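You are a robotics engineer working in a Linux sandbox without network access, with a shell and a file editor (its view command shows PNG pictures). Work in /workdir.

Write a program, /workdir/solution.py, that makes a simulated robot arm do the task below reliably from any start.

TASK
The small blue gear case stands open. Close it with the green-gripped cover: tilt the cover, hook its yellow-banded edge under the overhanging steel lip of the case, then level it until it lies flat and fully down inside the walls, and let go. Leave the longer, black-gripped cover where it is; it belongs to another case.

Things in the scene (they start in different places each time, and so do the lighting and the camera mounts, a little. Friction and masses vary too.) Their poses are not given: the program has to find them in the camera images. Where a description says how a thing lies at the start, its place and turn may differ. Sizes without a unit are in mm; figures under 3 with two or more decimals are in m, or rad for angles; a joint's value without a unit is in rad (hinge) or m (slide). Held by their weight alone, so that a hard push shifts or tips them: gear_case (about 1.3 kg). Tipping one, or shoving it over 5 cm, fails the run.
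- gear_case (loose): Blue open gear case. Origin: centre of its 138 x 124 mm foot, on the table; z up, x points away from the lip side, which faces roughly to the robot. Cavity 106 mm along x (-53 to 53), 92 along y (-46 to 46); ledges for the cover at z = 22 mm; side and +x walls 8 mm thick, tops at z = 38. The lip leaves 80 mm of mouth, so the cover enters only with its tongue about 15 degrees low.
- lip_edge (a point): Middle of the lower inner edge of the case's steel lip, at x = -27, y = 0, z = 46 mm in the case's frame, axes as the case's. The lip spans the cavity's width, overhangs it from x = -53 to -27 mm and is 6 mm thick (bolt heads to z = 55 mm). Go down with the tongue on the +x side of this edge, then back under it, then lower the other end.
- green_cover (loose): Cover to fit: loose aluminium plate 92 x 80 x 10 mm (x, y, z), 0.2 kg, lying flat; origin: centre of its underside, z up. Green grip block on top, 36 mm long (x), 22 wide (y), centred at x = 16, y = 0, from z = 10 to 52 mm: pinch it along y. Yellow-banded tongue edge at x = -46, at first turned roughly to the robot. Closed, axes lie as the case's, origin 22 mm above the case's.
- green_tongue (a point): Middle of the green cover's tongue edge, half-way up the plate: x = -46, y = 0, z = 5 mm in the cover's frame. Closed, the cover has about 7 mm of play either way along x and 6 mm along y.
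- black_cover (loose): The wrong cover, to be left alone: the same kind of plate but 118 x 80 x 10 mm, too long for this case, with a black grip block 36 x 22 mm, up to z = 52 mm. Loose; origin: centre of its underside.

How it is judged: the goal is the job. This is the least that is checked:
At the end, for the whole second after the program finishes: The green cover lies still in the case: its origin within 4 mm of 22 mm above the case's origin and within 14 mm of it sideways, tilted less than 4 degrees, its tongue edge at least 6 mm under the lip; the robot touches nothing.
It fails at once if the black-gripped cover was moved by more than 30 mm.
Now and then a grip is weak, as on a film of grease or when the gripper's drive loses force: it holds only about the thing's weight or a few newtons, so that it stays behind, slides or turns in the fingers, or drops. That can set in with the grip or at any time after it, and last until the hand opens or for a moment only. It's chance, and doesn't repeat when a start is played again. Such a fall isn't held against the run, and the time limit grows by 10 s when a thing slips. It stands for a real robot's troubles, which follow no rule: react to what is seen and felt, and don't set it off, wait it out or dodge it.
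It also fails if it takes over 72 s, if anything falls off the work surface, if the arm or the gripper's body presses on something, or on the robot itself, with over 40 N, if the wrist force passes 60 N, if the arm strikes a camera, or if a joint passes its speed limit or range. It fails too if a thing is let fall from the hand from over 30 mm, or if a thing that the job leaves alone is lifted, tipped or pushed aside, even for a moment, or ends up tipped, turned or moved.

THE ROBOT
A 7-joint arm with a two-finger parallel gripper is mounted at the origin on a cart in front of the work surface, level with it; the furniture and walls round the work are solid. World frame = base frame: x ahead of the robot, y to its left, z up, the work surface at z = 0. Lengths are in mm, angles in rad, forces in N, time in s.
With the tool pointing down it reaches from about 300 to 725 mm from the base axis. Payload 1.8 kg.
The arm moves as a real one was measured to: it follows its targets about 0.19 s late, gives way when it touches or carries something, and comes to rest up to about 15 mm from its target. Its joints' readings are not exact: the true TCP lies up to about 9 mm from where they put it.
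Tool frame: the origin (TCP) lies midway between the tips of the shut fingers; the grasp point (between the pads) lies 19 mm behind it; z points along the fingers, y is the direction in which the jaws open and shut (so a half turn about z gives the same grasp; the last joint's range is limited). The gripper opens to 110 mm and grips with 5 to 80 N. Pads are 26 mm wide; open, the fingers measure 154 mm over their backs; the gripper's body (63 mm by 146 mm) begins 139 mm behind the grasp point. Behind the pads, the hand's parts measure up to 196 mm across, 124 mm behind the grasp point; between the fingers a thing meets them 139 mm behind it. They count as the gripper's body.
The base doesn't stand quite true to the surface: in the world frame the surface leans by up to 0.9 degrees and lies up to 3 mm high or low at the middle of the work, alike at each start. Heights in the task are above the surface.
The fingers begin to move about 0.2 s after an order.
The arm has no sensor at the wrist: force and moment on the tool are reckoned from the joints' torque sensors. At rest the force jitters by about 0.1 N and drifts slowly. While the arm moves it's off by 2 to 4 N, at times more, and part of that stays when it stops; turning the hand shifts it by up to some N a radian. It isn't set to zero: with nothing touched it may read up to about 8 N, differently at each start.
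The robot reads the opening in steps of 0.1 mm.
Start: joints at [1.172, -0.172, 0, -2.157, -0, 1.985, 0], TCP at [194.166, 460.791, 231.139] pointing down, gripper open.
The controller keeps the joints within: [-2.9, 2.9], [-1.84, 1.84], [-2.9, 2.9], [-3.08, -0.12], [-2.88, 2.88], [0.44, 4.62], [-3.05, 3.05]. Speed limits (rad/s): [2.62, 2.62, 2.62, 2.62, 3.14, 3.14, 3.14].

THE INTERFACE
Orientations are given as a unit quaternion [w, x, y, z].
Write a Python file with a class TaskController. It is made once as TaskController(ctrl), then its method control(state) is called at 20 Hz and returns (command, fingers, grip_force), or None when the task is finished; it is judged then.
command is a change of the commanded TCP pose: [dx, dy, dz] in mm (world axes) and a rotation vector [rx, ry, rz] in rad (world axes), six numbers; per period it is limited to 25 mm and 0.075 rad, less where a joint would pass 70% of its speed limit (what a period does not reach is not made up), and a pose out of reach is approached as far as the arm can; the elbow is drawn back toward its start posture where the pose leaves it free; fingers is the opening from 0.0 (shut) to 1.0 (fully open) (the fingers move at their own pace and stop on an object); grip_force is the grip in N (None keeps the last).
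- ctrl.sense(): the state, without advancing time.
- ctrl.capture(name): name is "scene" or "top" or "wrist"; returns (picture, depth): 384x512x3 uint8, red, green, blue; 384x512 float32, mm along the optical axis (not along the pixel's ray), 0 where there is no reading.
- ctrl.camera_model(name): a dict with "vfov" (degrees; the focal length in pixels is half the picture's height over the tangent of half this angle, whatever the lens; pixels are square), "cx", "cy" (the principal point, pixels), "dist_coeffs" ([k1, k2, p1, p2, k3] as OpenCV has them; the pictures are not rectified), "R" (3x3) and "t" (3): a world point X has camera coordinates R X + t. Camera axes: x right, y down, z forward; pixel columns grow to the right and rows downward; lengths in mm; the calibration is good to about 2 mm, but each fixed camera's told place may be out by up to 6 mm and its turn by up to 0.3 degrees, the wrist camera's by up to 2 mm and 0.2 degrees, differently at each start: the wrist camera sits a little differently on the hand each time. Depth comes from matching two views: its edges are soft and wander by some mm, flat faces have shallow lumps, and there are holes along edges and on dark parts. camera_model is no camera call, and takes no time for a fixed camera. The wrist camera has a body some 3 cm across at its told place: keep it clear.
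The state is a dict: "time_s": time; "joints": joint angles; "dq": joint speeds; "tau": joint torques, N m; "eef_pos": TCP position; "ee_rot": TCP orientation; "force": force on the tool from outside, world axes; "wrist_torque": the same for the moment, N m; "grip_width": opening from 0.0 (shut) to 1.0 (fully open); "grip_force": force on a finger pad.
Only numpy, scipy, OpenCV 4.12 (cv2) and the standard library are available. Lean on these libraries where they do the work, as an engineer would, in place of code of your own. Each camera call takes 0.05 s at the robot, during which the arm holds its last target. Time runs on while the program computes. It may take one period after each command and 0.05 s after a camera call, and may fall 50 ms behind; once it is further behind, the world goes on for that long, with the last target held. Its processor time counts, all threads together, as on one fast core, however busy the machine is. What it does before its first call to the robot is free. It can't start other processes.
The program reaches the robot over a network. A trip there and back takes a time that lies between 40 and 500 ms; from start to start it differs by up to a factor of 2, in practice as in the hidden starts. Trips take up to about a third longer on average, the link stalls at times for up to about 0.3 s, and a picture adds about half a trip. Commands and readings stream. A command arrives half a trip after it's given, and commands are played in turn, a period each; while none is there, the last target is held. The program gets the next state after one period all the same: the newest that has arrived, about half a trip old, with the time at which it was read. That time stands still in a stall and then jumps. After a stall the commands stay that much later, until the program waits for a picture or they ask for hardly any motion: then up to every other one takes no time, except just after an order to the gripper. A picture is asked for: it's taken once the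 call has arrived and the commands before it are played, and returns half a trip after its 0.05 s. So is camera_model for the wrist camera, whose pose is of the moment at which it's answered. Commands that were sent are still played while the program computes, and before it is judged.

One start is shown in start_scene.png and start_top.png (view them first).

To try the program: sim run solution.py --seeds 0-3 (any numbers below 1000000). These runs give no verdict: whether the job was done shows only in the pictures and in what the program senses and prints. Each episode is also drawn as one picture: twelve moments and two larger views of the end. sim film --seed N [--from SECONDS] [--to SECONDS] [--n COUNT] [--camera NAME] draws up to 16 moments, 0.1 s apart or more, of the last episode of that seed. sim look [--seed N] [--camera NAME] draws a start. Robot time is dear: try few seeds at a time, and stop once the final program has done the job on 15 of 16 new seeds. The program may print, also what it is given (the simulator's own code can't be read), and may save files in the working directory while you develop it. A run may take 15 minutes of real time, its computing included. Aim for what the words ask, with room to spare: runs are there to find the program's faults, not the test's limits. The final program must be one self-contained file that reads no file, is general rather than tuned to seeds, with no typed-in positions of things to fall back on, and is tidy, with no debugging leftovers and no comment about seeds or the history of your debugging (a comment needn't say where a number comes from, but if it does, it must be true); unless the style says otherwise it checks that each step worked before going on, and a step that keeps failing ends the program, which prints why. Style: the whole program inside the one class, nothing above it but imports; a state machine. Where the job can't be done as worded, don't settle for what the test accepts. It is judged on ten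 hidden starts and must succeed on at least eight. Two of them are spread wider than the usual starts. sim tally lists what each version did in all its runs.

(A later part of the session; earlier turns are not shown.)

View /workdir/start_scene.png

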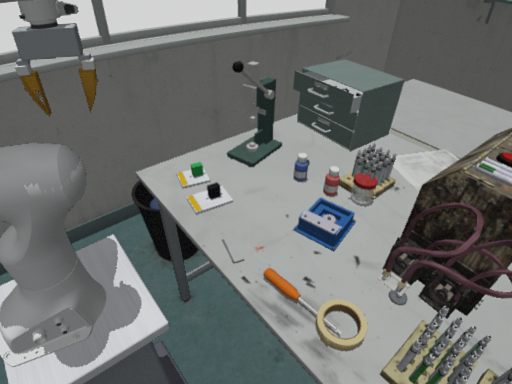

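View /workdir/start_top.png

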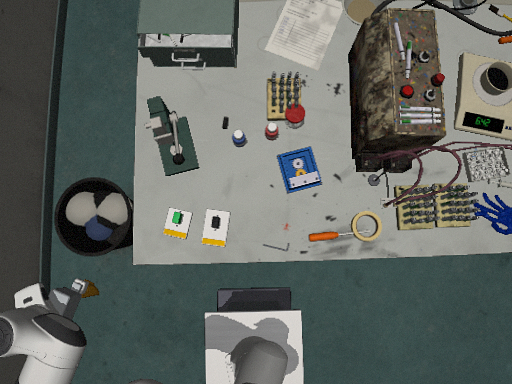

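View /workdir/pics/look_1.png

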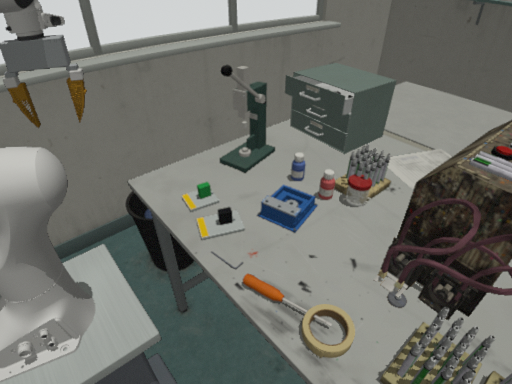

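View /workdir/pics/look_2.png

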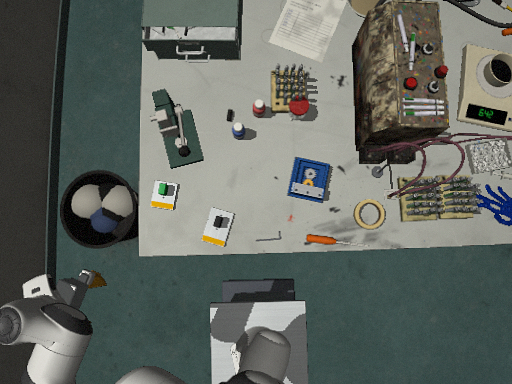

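```bash
cd /workdir; mkdir -p data; cat > probe0.py <<'E'
import numpy as np, pickle, time, os
class TaskController:
    def __init__(s, ctrl):
        s.c=ctrl; s.n=0
    def control(s, st):
        s.n+=1
        if s.n==1:
            d={}
            print(st)
            for nm in ("top","scene","wrist"):
                m=s.c.camera_model(nm); print(nm,m, s.c.sense()["time_s"])
                im,dp=s.c.capture(nm); print(s.c.sense()["time_s"])
                d[nm]=(m,im,dp)
            d['st']=st
            k=len([f for f in os.listdir('data') if f.startswith('p0')])
            pickle.dump(d,open('data/p0_%d.pkl'%k,'wb'))
        if s.n>5: return None
        return np.zeros(6),1.0,None
E
sim run probe0.py --seeds 0; ls data pics
```

```text
seed 0: ran (3.04 s)
  peaks (forces smoothed over 0.04 s; joint_speed as a share of its limit): {'wrist_N': 0.03, 'joint_speed': 0.0}
  printed:
    {'time_s': 0.0, 'joints': array([ 1.17198969e+00, -1.72457710e-01, -5.72971071e-04, -2.15575872e+00,
           -6.16551577e-08,  1.98526155e+00,  1.91634911e-05]), 'dq': array([-0.00273255, -0.00057168, -0.00168202,  0.00013019,  0.00147858,
            0.00416307,  0.00054874]), 'tau': array([  0.61118865, -28.89517624,   0.43403257,  25.69268737,
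             1.08856823,   2.09750482,  -0.16931836]), 'eef_pos': array([194.64234187, 461.20632941, 231.97525239]), 'ee_rot': array([-5.82830887e-04,  8.33323288e-01,  5.52785071e-01,  7.89699171e-04]), 'force': array([ 2.10255577,  2.43826406, -3.98184525]), 'wrist_torque': array([ 0.29203916, -0.52419122, -0.16801443]), 'grip_force': 0.0, 'grip_width': 0.9995294117647058}
    top {'vfov': 50.32937859802313, 'cx': 256.096534517889, 'cy': 191.4738695423359, 'dist_coeffs': array([-0.10617094,  0.        ,  0.        ,  0.        ,  0.        ]), 'R': array([[ 0.00263449, -0.99998568, -0.00465776],
           [-0.99075838, -0.00197846, -0.13562417],
           [ 0.13561301,  0.00497202, -0.99074941]]), 't': array([   5.69615492,  535.63955809, 1304.16402267])} 0.0
    0.2833
    scene {'vfov': 63.25819050558137, 'cx': 255.9264757463681, 'cy': 194.9347087575361, 'dist_coeffs': array([-0.07343767,  0.        ,  0.        ,  0.        ,  0.        ]), 'R': array([[ 0.76220404, -0.64652522, -0.03240575],
           [-0.41168262, -0.44549387, -0.79501738],
           [ 0.49956223,  0.61930634, -0.60572043]]), 't': array([-398.38061365,  246.44671339,  649.80734433])} 0.2833
    0.6583
    wrist {'vfov': 57.218544333924996, 'cx': 258.3670664588356, 'cy': 190.50639845307546, 'dist_coeffs': array([-0.02146439,  0.        ,  0.        ,  0.        ,  0.        ]), 'R': array([[ 9.21260406e-01, -3.88946138e-01,  4.06788208e-04],
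           [-3.78757883e-01, -8.96889641e-01,  2.28323102e-01],
           [-8.84405445e-02, -2.10499108e-01, -9.73585330e-01]]), 't': array([  9.30256878, 457.28194403, 573.75338661])} 0.8833
    1.2583
seed 0 drawn, picture: /workdir/pics/film_1_0.png
1 run
data:
p0_0.pkl

pics:
film_1_0.png
look_1.png
look_2.png
```

```bash
cd /workdir; cat > v.py <<'E'
import pickle,numpy as np,cv2
from scipy.spatial.transform import Rotation as Ro
d=pickle.load(open('data/p0_0.pkl','rb'))
st=d['st']; q=st['ee_rot']; Rt=Ro.from_quat([*q[1:],q[0]]).as_matrix()
print(Rt)
for n in ('top','scene','wrist'):
    m=d[n][0]; C=-m['R'].T@m['t']; print(n,C)
print('cam in tool', Rt.T@(C-st['eef_pos']), '\n', Rt.T@m['R'].T)
rows=[]
for n in ('top','scene','wrist'):
    m,im,dp=d[n]
    v=dp[dp>0]; lo,hi=np.percentile(v,[2,80])
    c=cv2.applyColorMap(np.clip((dp-lo)/(hi-lo)*255,0,255).astype(np.uint8),cv2.COLORMAP_TURBO); c[dp==0]=0
    rows.append(np.hstack([im[...,::-1],c]))
cv2.imwrite('pics/a.png',np.vstack(rows))
E
python3 v.py
```

View /workdir/pics/a.png

View /workdir/pics/film_1_0.png

```text
[[ 3.88856083e-01  9.21298266e-01  6.71788993e-04]
 [ 9.21296425e-01 -3.88856651e-01  1.84444093e-03]
 [ 1.96050985e-03 -9.83052761e-05 -9.99998073e-01]]
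top [3.53812765e+02 2.71492749e-01 1.36477193e+03]
scene [  80.48593839 -550.20242361  576.62118189]
wrist [215.37211447 534.52421276 454.18606436]
cam in tool [  76.04404849   -9.4336875  -222.06122731] 
 [[-9.61756643e-05 -9.73135897e-01 -2.30231443e-01]
 [ 9.99999868e-01 -2.09924015e-04  4.69566369e-04]
 [-5.05282998e-04 -2.30231367e-01  9.73135788e-01]]
```

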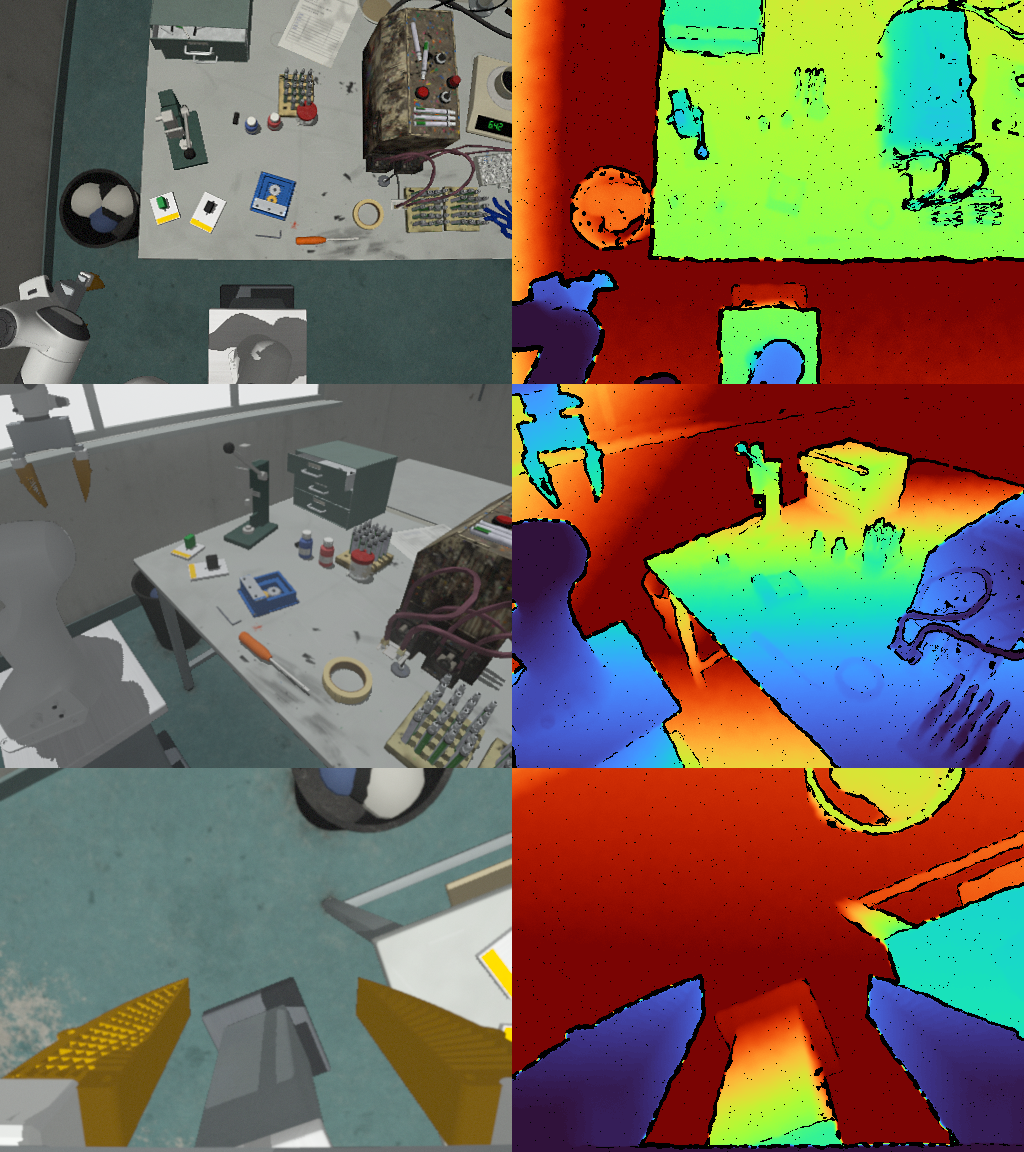

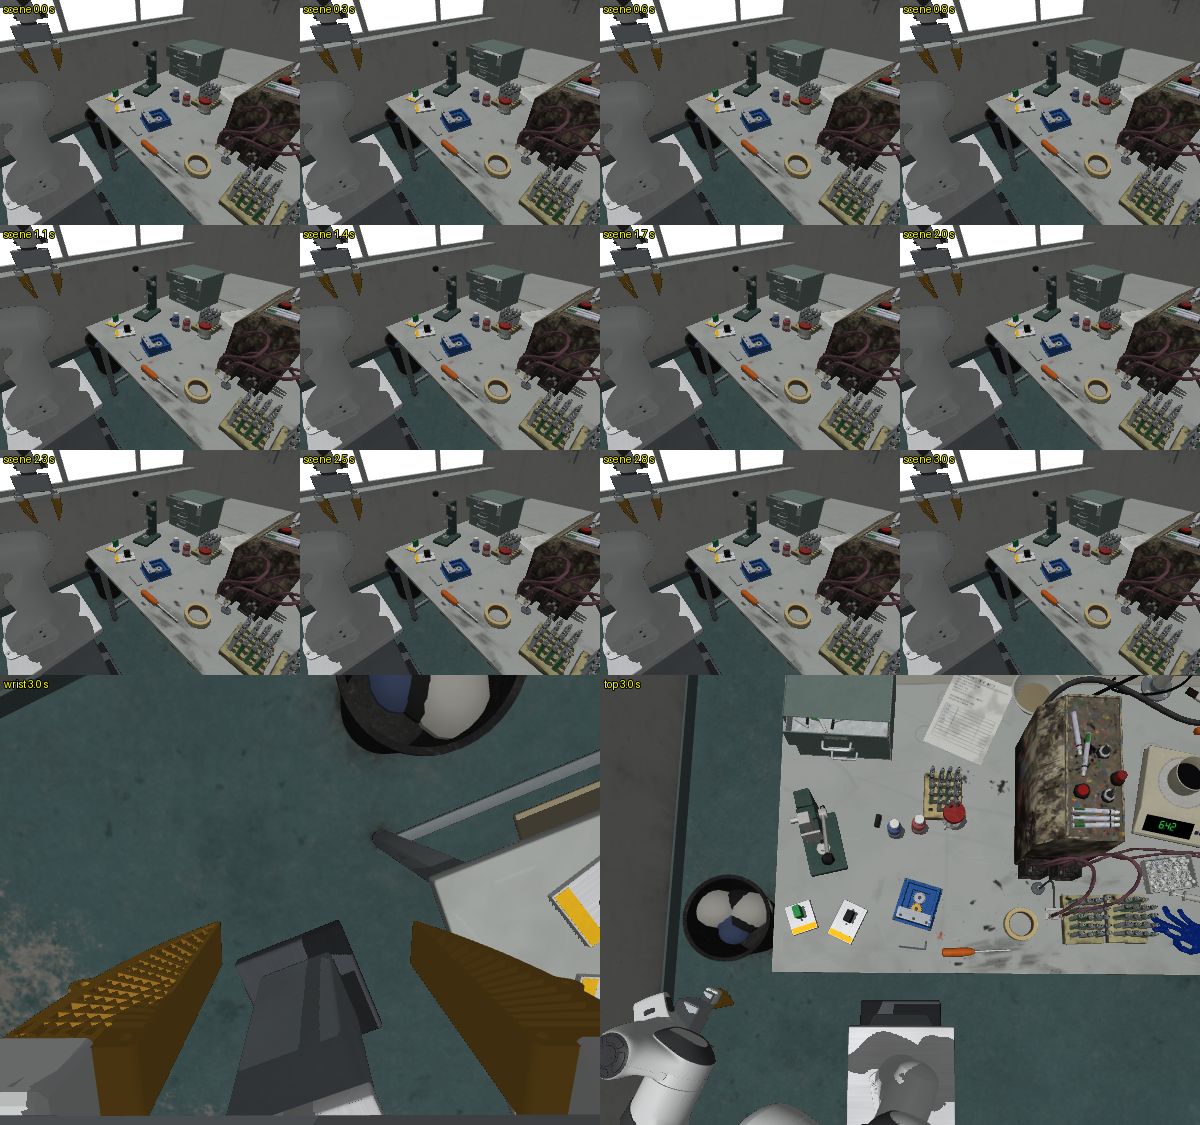

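```bash
cd /workdir; for s in $(seq 3 26); do sim look --seed $s --camera top >/dev/null; done; python3 -c "
import cv2,numpy as np
ims=[cv2.imread('pics/look_%d.png'%s) for s in range(3,27)]
print(ims[0].shape)
ims=[cv2.resize(i[80:280,120:400],None,fx=1.3,fy=1.3) for i in ims]
cv2.imwrite('pics/a.png',np.vstack([np.hstack(ims[i:i+4]) for i in range(0,24,4)]))"
```

View /workdir/pics/a.png

```text
(384, 512, 3)
```

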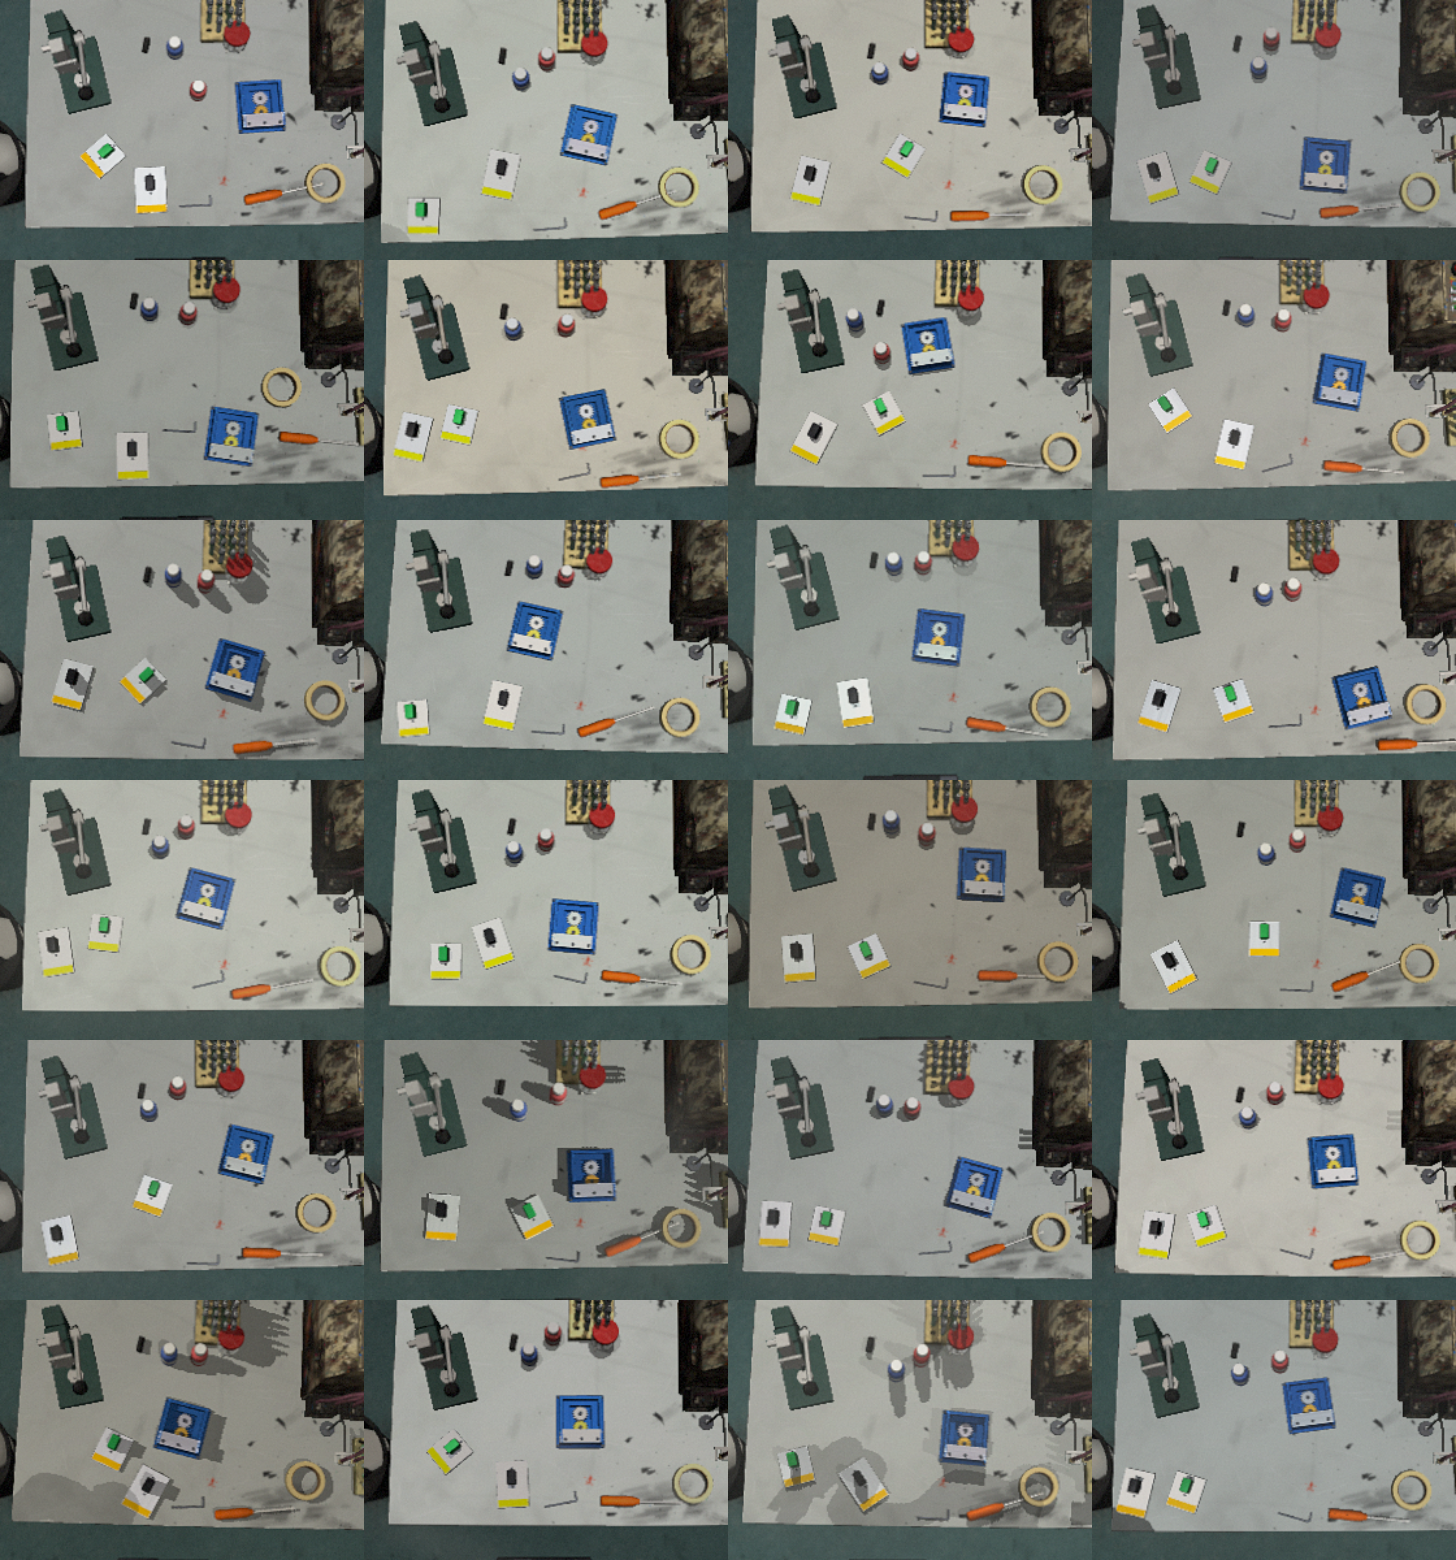

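```bash
cd /workdir; cat > v.py <<'E'
import pickle,numpy as np,cv2
d=pickle.load(open('data/p0_0.pkl','rb'))
def cloud(m,dp):
    f=192/np.tan(np.radians(m['vfov'])/2); K=np.array([[f,0,m['cx']],[0,f,m['cy']],[0,0,1]])
    u,v=np.meshgrid(np.arange(512.),np.arange(384.))
    p=cv2.undistortPoints(np.stack([u,v],-1).reshape(-1,1,2),K,m['dist_coeffs']).reshape(384,512,2)
    X=np.dstack([p,np.ones((384,512))])*dp[...,None]
    return (X-m['t'])@m['R']
out=[]
for n in ('top','scene'):
    m,im,dp=d[n]; P=cloud(m,dp)[dp>0]
    H=np.full((140,200),-50.)
    i=((900-P[:,0])/5).astype(int); j=((500-P[:,1])/5).astype(int); ok=(i>=0)&(i<140)&(j>=0)&(j<200)
    np.maximum.at(H,(i[ok],j[ok]),P[ok,2])
    c=cv2.applyColorMap(np.clip((H+20)/400*255,0,255).astype(np.uint8),cv2.COLORMAP_TURBO)
    c=cv2.resize(c,None,fx=5,fy=5,interpolation=0)
    for x in range(200,900,100): cv2.line(c,(0,900-x),(1000,900-x),(255,255,255)); cv2.putText(c,str(x),(0,900-x),0,.5,(255,255,255))
    for y in range(-400,500,100): cv2.line(c,(500-y,0),(500-y,700),(255,255,255)); cv2.putText(c,str(y),(500-y,12),0,.5,(255,255,255))
    out.append(c)
    for nm,(x0,x1,y0,y1) in dict(press=(560,820,170,370),knob=(560,640,170,370),bottle=(660,760,-60,60),box=(560,900,-500,-250),wires=(420,560,-500,-250),tab=(380,600,-280,-130)).items():
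        k=(P[:,0]>x0)&(P[:,0]<x1)&(P[:,1]>y0)&(P[:,1]<y1); print(n,nm,np.percentile(P[k,2],[50,99,100]))
cv2.imwrite('pics/a.png',np.vstack(out))
E
python3 v.py
```

View /workdir/pics/a.png

```text
top press [ 15.11711308 333.74153442 371.56226834]
top knob [  8.87579238 361.31745249 371.56226834]
top bottle [ 5.91279794 91.79026298 98.64246854]
top box [192.19857664 314.15157953 320.41614883]
top wires [  5.25897141 199.67978849 216.06867267]
top tab [ 4.85289996 27.76711983 37.18711111]
scene press [ 31.99643458 329.39315948 363.67000156]
scene knob [  9.68159752 355.64018259 363.67000156]
scene bottle [ 7.57533165 90.11126503 93.32449125]
scene box [171.47369245 312.5707069  314.50987269]
scene wires [  2.23933382 248.754689   263.94878158]
scene tab [ 3.15817073 16.17326304 28.63151099]
```

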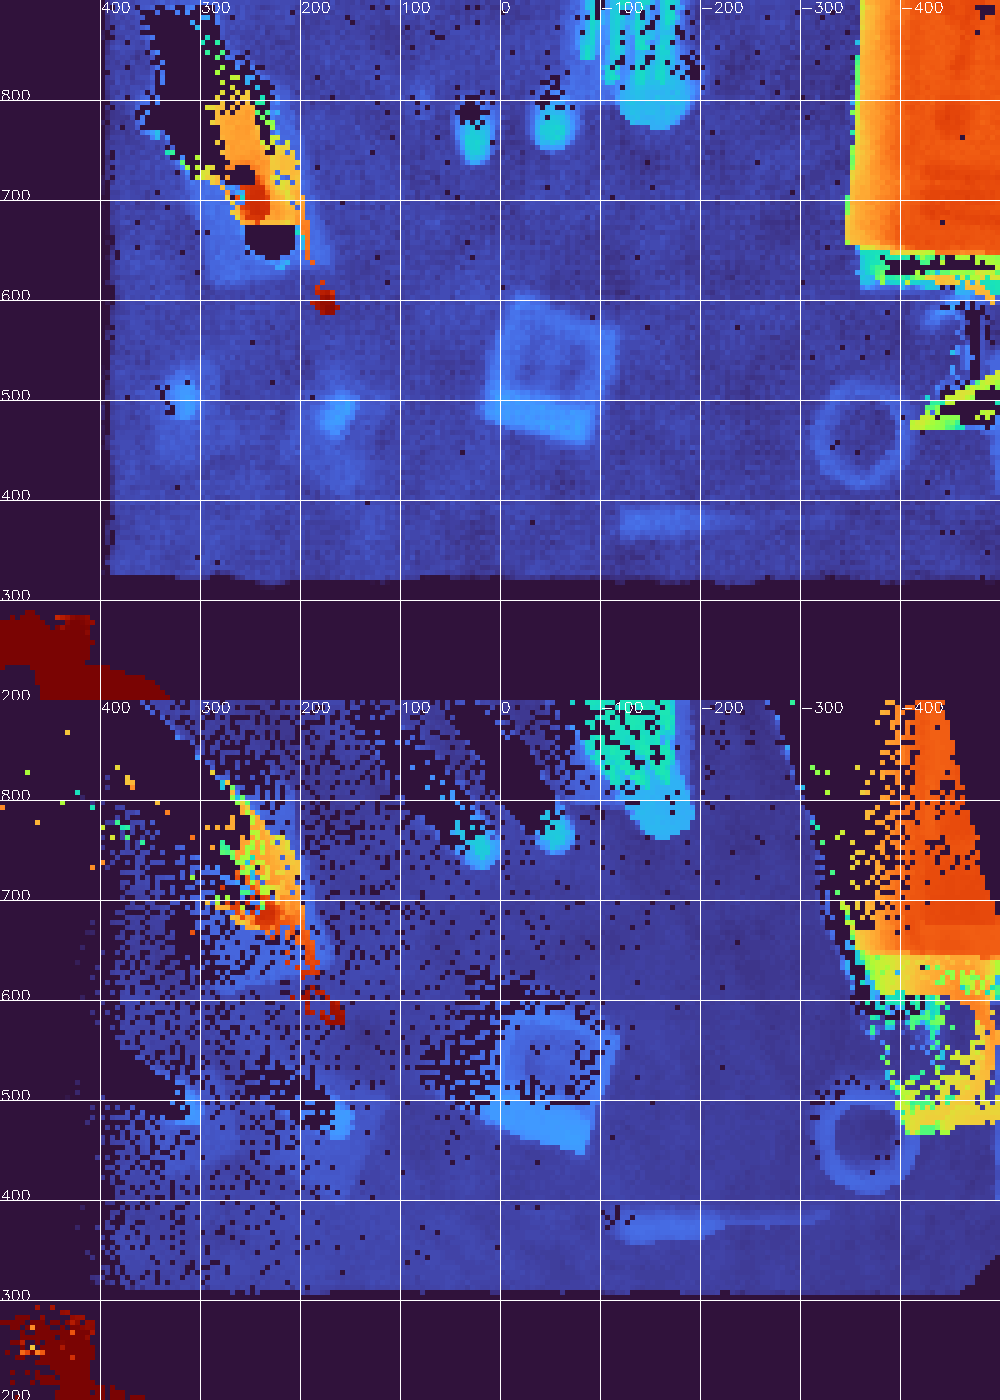

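```bash
cd /workdir; cat > probe1.py <<'E'
import numpy as np, pickle, os, cv2
from scipy.spatial.transform import Rotation as Ro
def cloud(m,dp):
    f=192/np.tan(np.radians(m['vfov'])/2); K=np.array([[f,0,m['cx']],[0,f,m['cy']],[0,0,1]])
    u,v=np.meshgrid(np.arange(512.),np.arange(384.))
    p=cv2.undistortPoints(np.stack([u,v],-1).reshape(-1,1,2),K,m['dist_coeffs']).reshape(384,512,2)
    X=np.dstack([p,np.ones((384,512))])*dp[...,None]
    return (X-m['t'])@m['R']
def tool(yaw,lean=0): return Ro.from_euler('z',yaw)*Ro.from_euler('y',-lean)*Ro.from_euler('x',np.pi)
class TaskController:
    def __init__(s, ctrl):
        s.c=ctrl; s.g=s.run(); s.log=[]; s.shots=[]; s.f=1.0; s.F=40; s.p=None
    def control(s, st):
        s.st=st
        if s.p is None:
            s.p=st['eef_pos'].copy(); s.R=Ro.from_quat(st['ee_rot'],scalar_first=True)
        s.log.append((dict(st),s.p.copy(),s.R.as_quat(),s.f))
        try: return next(s.g),s.f,s.F
        except StopIteration:
            k=len([f for f in os.listdir('data') if f.startswith('p1')])
            pickle.dump((s.log,s.shots),open('data/p1_%d.pkl'%k,'wb')); return None
    def go(s,p,R,T):
        p0,R0=s.p.copy(),s.R; w=(R*R0.inv()).as_rotvec(); n=int(T*20)
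        for i in range(1,n+1):
            u=i/n; u=u*u*(3-2*u)
            pn=p0+(np.array(p)-p0)*u; Rn=Ro.from_rotvec(w*u)*R0
            c=np.r_[pn-s.p,(Rn*s.R.inv()).as_rotvec()]; s.p,s.R=pn,Rn
            yield c
    def wait(s,T):
        for i in range(int(T*20)): yield np.zeros(6)
    def shot(s,tag,n='wrist'):
        im,dp=s.c.capture(n); m=s.c.camera_model(n); st=s.c.sense()
        s.shots.append((tag,m,im,dp,dict(st))); 
        print(tag,round(st['time_s'],2),(st['eef_pos']-s.p).round(1),np.degrees((Ro.from_quat(st['ee_rot'],scalar_first=True)*s.R.inv()).as_rotvec()).round(2),st['force'].round(1),st['grip_width']*110,st['grip_force'])
        return m,im,dp
    def fix(s,p,R,n=2):
        for i in range(n):
            e=np.array(p)-s.st['eef_pos']; Re=R*Ro.from_quat(s.st['ee_rot'],scalar_first=True).inv()
            print('  err',e.round(1),np.degrees(Re.as_rotvec()).round(2))
            yield from s.go(s.p+e,Re*s.R,0.3); yield from s.wait(1.0)
    def run(s):
        m,im,dp=s.shot('top','top'); P=cloud(m,dp); h=cv2.cvtColor(im,cv2.COLOR_RGB2HSV)
        ok=(dp>0)&(P[...,2]>-15)&(P[...,2]<75)&(np.hypot(P[...,0],P[...,1])<780)&(P[...,0]>300)
        def big(k):
            n,l,stt,_=cv2.connectedComponentsWithStats(cv2.morphologyEx((k&ok).astype(np.uint8),cv2.MORPH_CLOSE,np.ones((3,3)))); return (l==1+stt[1:,4].argmax())&ok
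        b=big((h[...,0]>98)&(h[...,0]<122)&(h[...,1]>110)); g=big((h[...,0]>55)&(h[...,0]<80)&(h[...,1]>110)&(h[...,2]>70))
        (cx,cy),_,a=cv2.minAreaRect(P[b][:,:2].astype(np.float32)); cyaw=np.radians((a+45)%90-45)
        gc=P[g].mean(0); y=ok&(h[...,0]>15)&(h[...,0]<38)&(h[...,1]>120)&(np.linalg.norm(P[...,:2]-gc[:2],axis=2)<78)
        d=gc-P[y].mean(0); gyaw=np.arctan2(d[1],d[0]); print(cx,cy,cyaw,gc,gyaw)
        yield from s.go([420,150,200],tool(0.2),2.5)
        yield from s.go([cx,cy,130],tool(cyaw),1.5); yield from s.wait(1.0); s.shot('case130')
        s.f=0.55
        yield from s.go([cx,cy,85],tool(cyaw,.2),1.); yield from s.wait(1.0); s.shot('case85')
        yield from s.go([420,150,130],tool(0.2),1.5)
        yield from s.go([gc[0],gc[1],110],tool(gyaw),1.5); yield from s.wait(1.0); s.shot('cov110')
        yield from s.fix([gc[0],gc[1],70],tool(gyaw)); s.shot('cov70')
        yield from s.go(s.p-[0,0,45],s.R,1.); yield from s.wait(1.0); s.shot('cov25')
        yield from s.fix([gc[0],gc[1],22],tool(gyaw),1); s.shot('cov22')
        s.f=0; yield from s.wait(1.5); s.shot('grip')
        yield from s.go(s.p+[0,0,75],s.R,1.); yield from s.wait(1.0); s.shot('lift')
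        yield from s.go([420,150,110],tool(0.2),1.5)
        yield from s.go([cx+30,cy,110],tool(cyaw,.3),1.5); yield from s.wait(1.0); s.shot('over')
        yield from s.fix([cx+30,cy,95],tool(cyaw,.3)); s.shot('over2')
        for d in ([3,0,0],[3,0,0],[-3,0,0],[-3,0,0],[0,3,0],[0,3,0],[0,-3,0],[0,-3,0],[0,0,3],[0,0,3],[0,0,-3],[0,0,-3]):
            e=s.st['eef_pos'].copy(); yield from s.go(s.p+d,s.R,.2); yield from s.wait(1.0); print(d,(s.st['eef_pos']-e).round(2),s.st['force'].round(1))
        s.shot('scene','scene')
E
sim run probe1.py --seeds 0
cat > v1.py <<'E'
import pickle,numpy as np,cv2,sys
log,shots=pickle.load(open(sys.argv[1],'rb'))[:2]
ims=[]
for tag,m,im,dp,st in shots[1:10]:
    a=im[...,::-1].copy(); cv2.putText(a,tag,(5,20),0,.7,(0,0,255),2); ims.append(a)
cv2.imwrite('pics/a.png',np.vstack([np.hstack(ims[i:i+3]) for i in range(0,9,3)]))
E
python3 v1.py data/p1_0.pkl
```

View /workdir/pics/a.png

```text
seed 0: ran (50.13 s)
  peaks (forces smoothed over 0.04 s; joint_speed as a share of its limit): {'wrist_N': 2.2, 'joint_speed': 0.2}
  printed:
    top 0.28 [ 0.  0. -0.] [ 0. -0. -0.] [ 2.1  2.2 -4. ] 109.94823529411764 0.0
    525.373291015625 -47.41436004638672 -0.28907774737066755 [498.31875919 318.4324407   51.55819449] 0.32219408979720016
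    case130 5.92 [-5.  -3.4  0.2] [-0.67  0.63  0.78] [ 6.  -4.1 -5.1] 109.94823529411764 0.0
    case85 8.54 [ 4.   0.7 -3.3] [0.39 1.06 0.41] [ 8.6 -3.3 -4.1] 60.46117647058823 0.0
    cov110 13.18 [ 2.2  1.3 -1. ] [ 1.03 -0.58  0.36] [ 6.   0.4 -4.4] 60.46117647058823 0.0
      err [ -1.8  -1.8 -39.1] [-1.21  0.48 -0.35]
      err [5.7 3.6 0.2] [ 0.9  -1.59 -0.07]
    cov70 16.4 [ 0.2 -1.1  0.9] [-0.07  0.98  0.52] [ 4.4 -0.7 -4.5] 60.46117647058823 0.0
    cov25 19.04 [-0.4 -2.2  1.7] [-0.16  0.87  0.56] [ 5.2  0.4 -4.1] 60.46117647058823 0.0
      err [-3.5  0.3 -5.8] [ 0.42  0.21 -0.12]
    cov22 20.96 [ 1.2 -3.6  2.9] [-0.55  0.59  0.7 ] [ 6.6  0.8 -3.2] 60.46117647058823 0.0
    grip 23.08 [ 1.4 -3.5  2.9] [-0.57  0.53  0.71] [ 6.3  0.7 -2.8] 19.981176470588235 39.99469538928224
    lift 25.72 [ 7.3 -0.9 -6.8] [ 0.03 -0.83  0.66] [ 4.4  0.7 -5.8] 19.981176470588235 39.99456097223174
    over 30.67 [-7.   1.2 -3. ] [0.29 1.12 0.5 ] [ 7.2 -3.3 -4.6] 19.981176470588235 39.9942710103187
      err [  7.   -1.9 -11.7] [-0.45 -1.13 -0.53]
      err [-1.4  0.6  0.7] [ 0.1  -0.1   0.11]
    over2 33.92 [-3.8  0.4 -4.4] [0.17 1.26 0.33] [ 6.  -4.3 -2.8] 19.981176470588235 39.994266772430365
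    [3, 0, 0] [0.33 0.07 0.2 ] [ 6.6 -4.4 -2.8]
    [3, 0, 0] [ 2.57 -0.07  1.49] [ 5.5 -4.4 -2.6]
    [-3, 0, 0] [-0.02 -0.25  0.02] [ 5.9 -4.5 -2.6]
    [-3, 0, 0] [-0.03 -0.25 -0.01] [ 6.3 -4.7 -2.8]
    [0, 3, 0] [ 0.26  3.16 -0.  ] [ 6.5 -4.5 -3.2]
    [0, 3, 0] [0.27 3.29 0.01] [ 6.5 -2.9 -3. ]
    [0, -3, 0] [-0.2  -2.56 -0.  ] [ 6.8 -2.8 -4. ]
    [0, -3, 0] [-0.22 -2.76  0.01] [ 6.6 -2.8 -3.6]
    [0, 0, 3] [-0.01  0.02 -0.01] [ 6.5 -2.8 -3.6]
    [0, 0, 3] [ 0.06 -0.07  0.13] [ 6.3 -2.9 -3.9]
    [0, 0, -3] [-0.02 -0.29  0.01] [ 6.4 -3.4 -4. ]
    [0, 0, -3] [-0.02 -0.2  -0.01] [ 6.1 -3.5 -3.9]
    scene 48.73 [-0.9  0.6 -2.6] [ 0.22  0.95 -0.11] [ 6.4 -3.4 -3.6] 19.981176470588235 39.99424834065394
seed 0 drawn, picture: /workdir/pics/film_2_0.png
1 run
```

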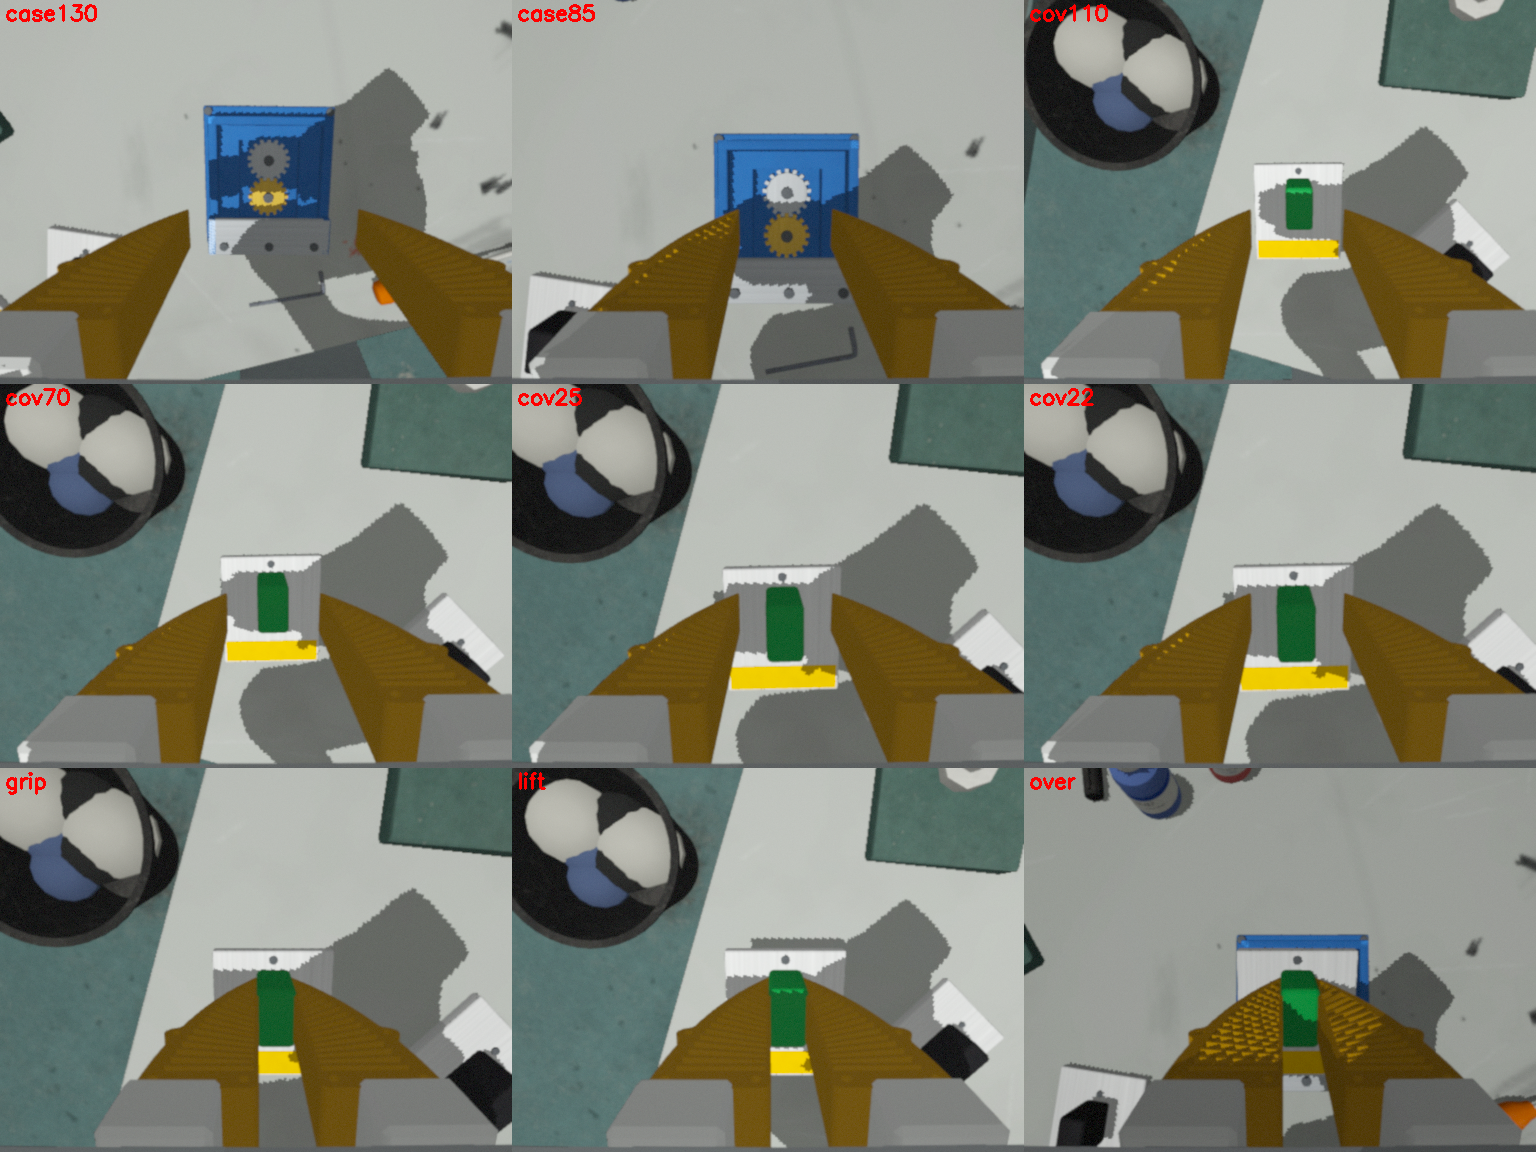

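```bash
cd /workdir; cat > kin.py <<'E'
import numpy as np
from scipy.spatial.transform import Rotation as Ro
DH=[(0,333,0),(0,0,-90),(0,316,90),(82.5,0,90),(-82.5,384,-90),(0,0,90),(88,0,90)]
def frames(q):
    T=np.eye(4); out=[]
    for (a,d,al),t in zip(DH,q):
        ca,sa=np.cos(np.radians(al)),np.sin(np.radians(al)); c,s=np.cos(t),np.sin(t)
        T=T@np.array([[c,-s,0,a],[s*ca,c*ca,-sa,-sa*d],[s*sa,c*sa,ca,ca*d],[0,0,0,1]]); out.append(T)
    return out
def jac(q,p):
    F=frames(q); return np.array([np.r_[np.cross(T[:3,2],p-T[:3,3]),T[:3,2]] for T in F]).T
def plot(series,fn,t,h=140,w=1500):
    import cv2
    rows=[]
    for name,ys in series:
        im=np.full((h,w,3),255,np.uint8); ys=np.atleast_2d(ys); lo,hi=ys.min(),ys.max()+1e-9
        z=int(h-5-(0-lo)/(hi-lo)*(h-10)); cv2.line(im,(0,z),(w,z),(200,200,200))
        for s in range(int(t[0])+1,int(t[-1])+1):
            x=int((s-t[0])/(t[-1]-t[0])*w); cv2.line(im,(x,0),(x,h),(230,230,230)); 
            if s%2==0: cv2.putText(im,str(s),(x,h-2),0,.35,(90,90,90))
        for y,c in zip(ys,[(0,0,255),(0,160,0),(255,0,0),(0,0,0)]):
            cv2.polylines(im,[np.c_[(t-t[0])/(t[-1]-t[0])*w,h-5-(y-lo)/(hi-lo)*(h-10)].astype(np.int32)],False,c)
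        cv2.putText(im,'%s [%.3g %.3g]'%(name,lo,hi),(5,14),0,.5,(0,0,0)); im[-1]=0; rows.append(im)
    cv2.imwrite(fn,np.vstack(rows))
E
cat > v2.py <<'E'
import pickle,sys
from kin import *
log,shots=pickle.load(open(sys.argv[1],'rb'))
for i in (0,300,600):
    st=log[i][0]; T=frames(st['joints'])[-1]; print(T[:3,:3].T@(st['eef_pos']-T[:3,3]), Ro.from_matrix(T[:3,:3].T@Ro.from_quat(st['ee_rot'],scalar_first=True).as_matrix()).as_rotvec())
t=np.array([l[0]['time_s'] for l in log]); print(np.diff(t)[:80].round(2))
E=[];Q=[];D=[]
for k,(st,p,q,f) in enumerate(log):
    _,p,q,_=log[max(k-7,0)]
    e=np.r_[p-st['eef_pos'],(Ro.from_quat(q)*Ro.from_quat(st['ee_rot'],scalar_first=True).inv()).as_rotvec()]
    J=jac(st['joints'],st['eef_pos']); keep=[0,1,3,4,5,6]
    E.append(np.linalg.solve(J[:,keep],e)); Q.append(st['joints']); D.append(st['dq'])
E=np.array(E);D=np.array(D)
plot([('e%d'%(j+1),[np.clip(E[:,i]*1000,-30,30),np.clip(D[:,j]*100,-10,10)]) for i,j in enumerate(keep)]+[('q3,5',np.array(Q)[:,[2,4]].T),('F',np.array([l[0]['force'] for l in log]).T)],'pics/b.png',t)
import cv2
o=[]
for k in (1,2,4,9):
    tag,m,im,dp,st=shots[k]; a=im[90:310,180:380,::-1]; d=dp[90:310,180:380]; lo,hi=np.percentile(d[d>0],[25,98])
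    c=cv2.applyColorMap(np.clip((d-hi+90)/90*255,0,255).astype(np.uint8),cv2.COLORMAP_TURBO); c[d==0]=0
    o.append(np.vstack([a,c]))
cv2.imwrite('pics/a.png',cv2.resize(np.hstack(o),None,fx=2.4,fy=2.4,interpolation=cv2.INTER_CUBIC))
for tag,m,im,dp,st in shots[1:-1]:
    Rt=Ro.from_quat(st['ee_rot'],scalar_first=True).as_matrix(); print(tag,(Rt.T@(-m['R'].T@m['t']-st['eef_pos'])).round(2),np.degrees(Ro.from_matrix(Rt.T@m['R'].T).as_rotvec()).round(2))
E
python3 v2.py data/p1_0.pkl
```

View /workdir/pics/a.png

View /workdir/pics/b.png

```text
[-5.66213743e-14 -7.44342088e-13  3.48300000e+02] [ 1.78108081e-15  3.25251730e-17 -1.52444286e-16]
[-2.51659804e-13 -6.42597087e-13  3.48300000e+02] [ 1.67095367e-15 -4.54601132e-16  2.66397483e-16]
[-1.84741111e-13 -8.19566637e-13  3.48300000e+02] [ 1.71252948e-15 -3.67243379e-16  3.46701822e-16]
[0.32 0.07 0.04 0.05 0.05 0.05 0.06 0.05 0.05 0.05 0.05 0.05 0.04 0.06
 0.03 0.06 0.04 0.07 0.05 0.04 0.06 0.04 0.06 0.04 0.06 0.05 0.05 0.05
 0.04 0.06 0.05 0.05 0.03 0.07 0.05 0.04 0.04 0.07 0.05 0.05 0.05 0.05
 0.05 0.05 0.04 0.06 0.05 0.05 0.04 0.06 0.05 0.05 0.05 0.05 0.03 0.07
 0.05 0.05 0.05 0.05 0.05 0.05 0.05 0.04 0.06 0.04 0.06 0.05 0.05 0.05
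 0.05 0.05 0.05 0.05 0.05 0.04 0.06 0.05 0.04 0.06]
case130 [  76.04   -9.43 -222.06] [-10.47 -10.43  89.57]
case85 [  76.04   -9.44 -222.06] [-10.47 -10.43  89.57]
cov110 [  76.05   -9.44 -222.08] [-10.47 -10.43  89.57]
cov70 [  76.05   -9.44 -222.07] [-10.47 -10.43  89.57]
cov25 [  76.04   -9.43 -222.06] [-10.47 -10.43  89.57]
cov22 [  76.04   -9.43 -222.07] [-10.47 -10.43  89.57]
grip [  76.05   -9.43 -222.06] [-10.47 -10.43  89.57]
lift [  76.04   -9.44 -222.06] [-10.47 -10.43  89.57]
over [  76.04   -9.43 -222.06] [-10.47 -10.43  89.57]
over2 [  76.04   -9.43 -222.06] [-10.47 -10.43  89.57]
```

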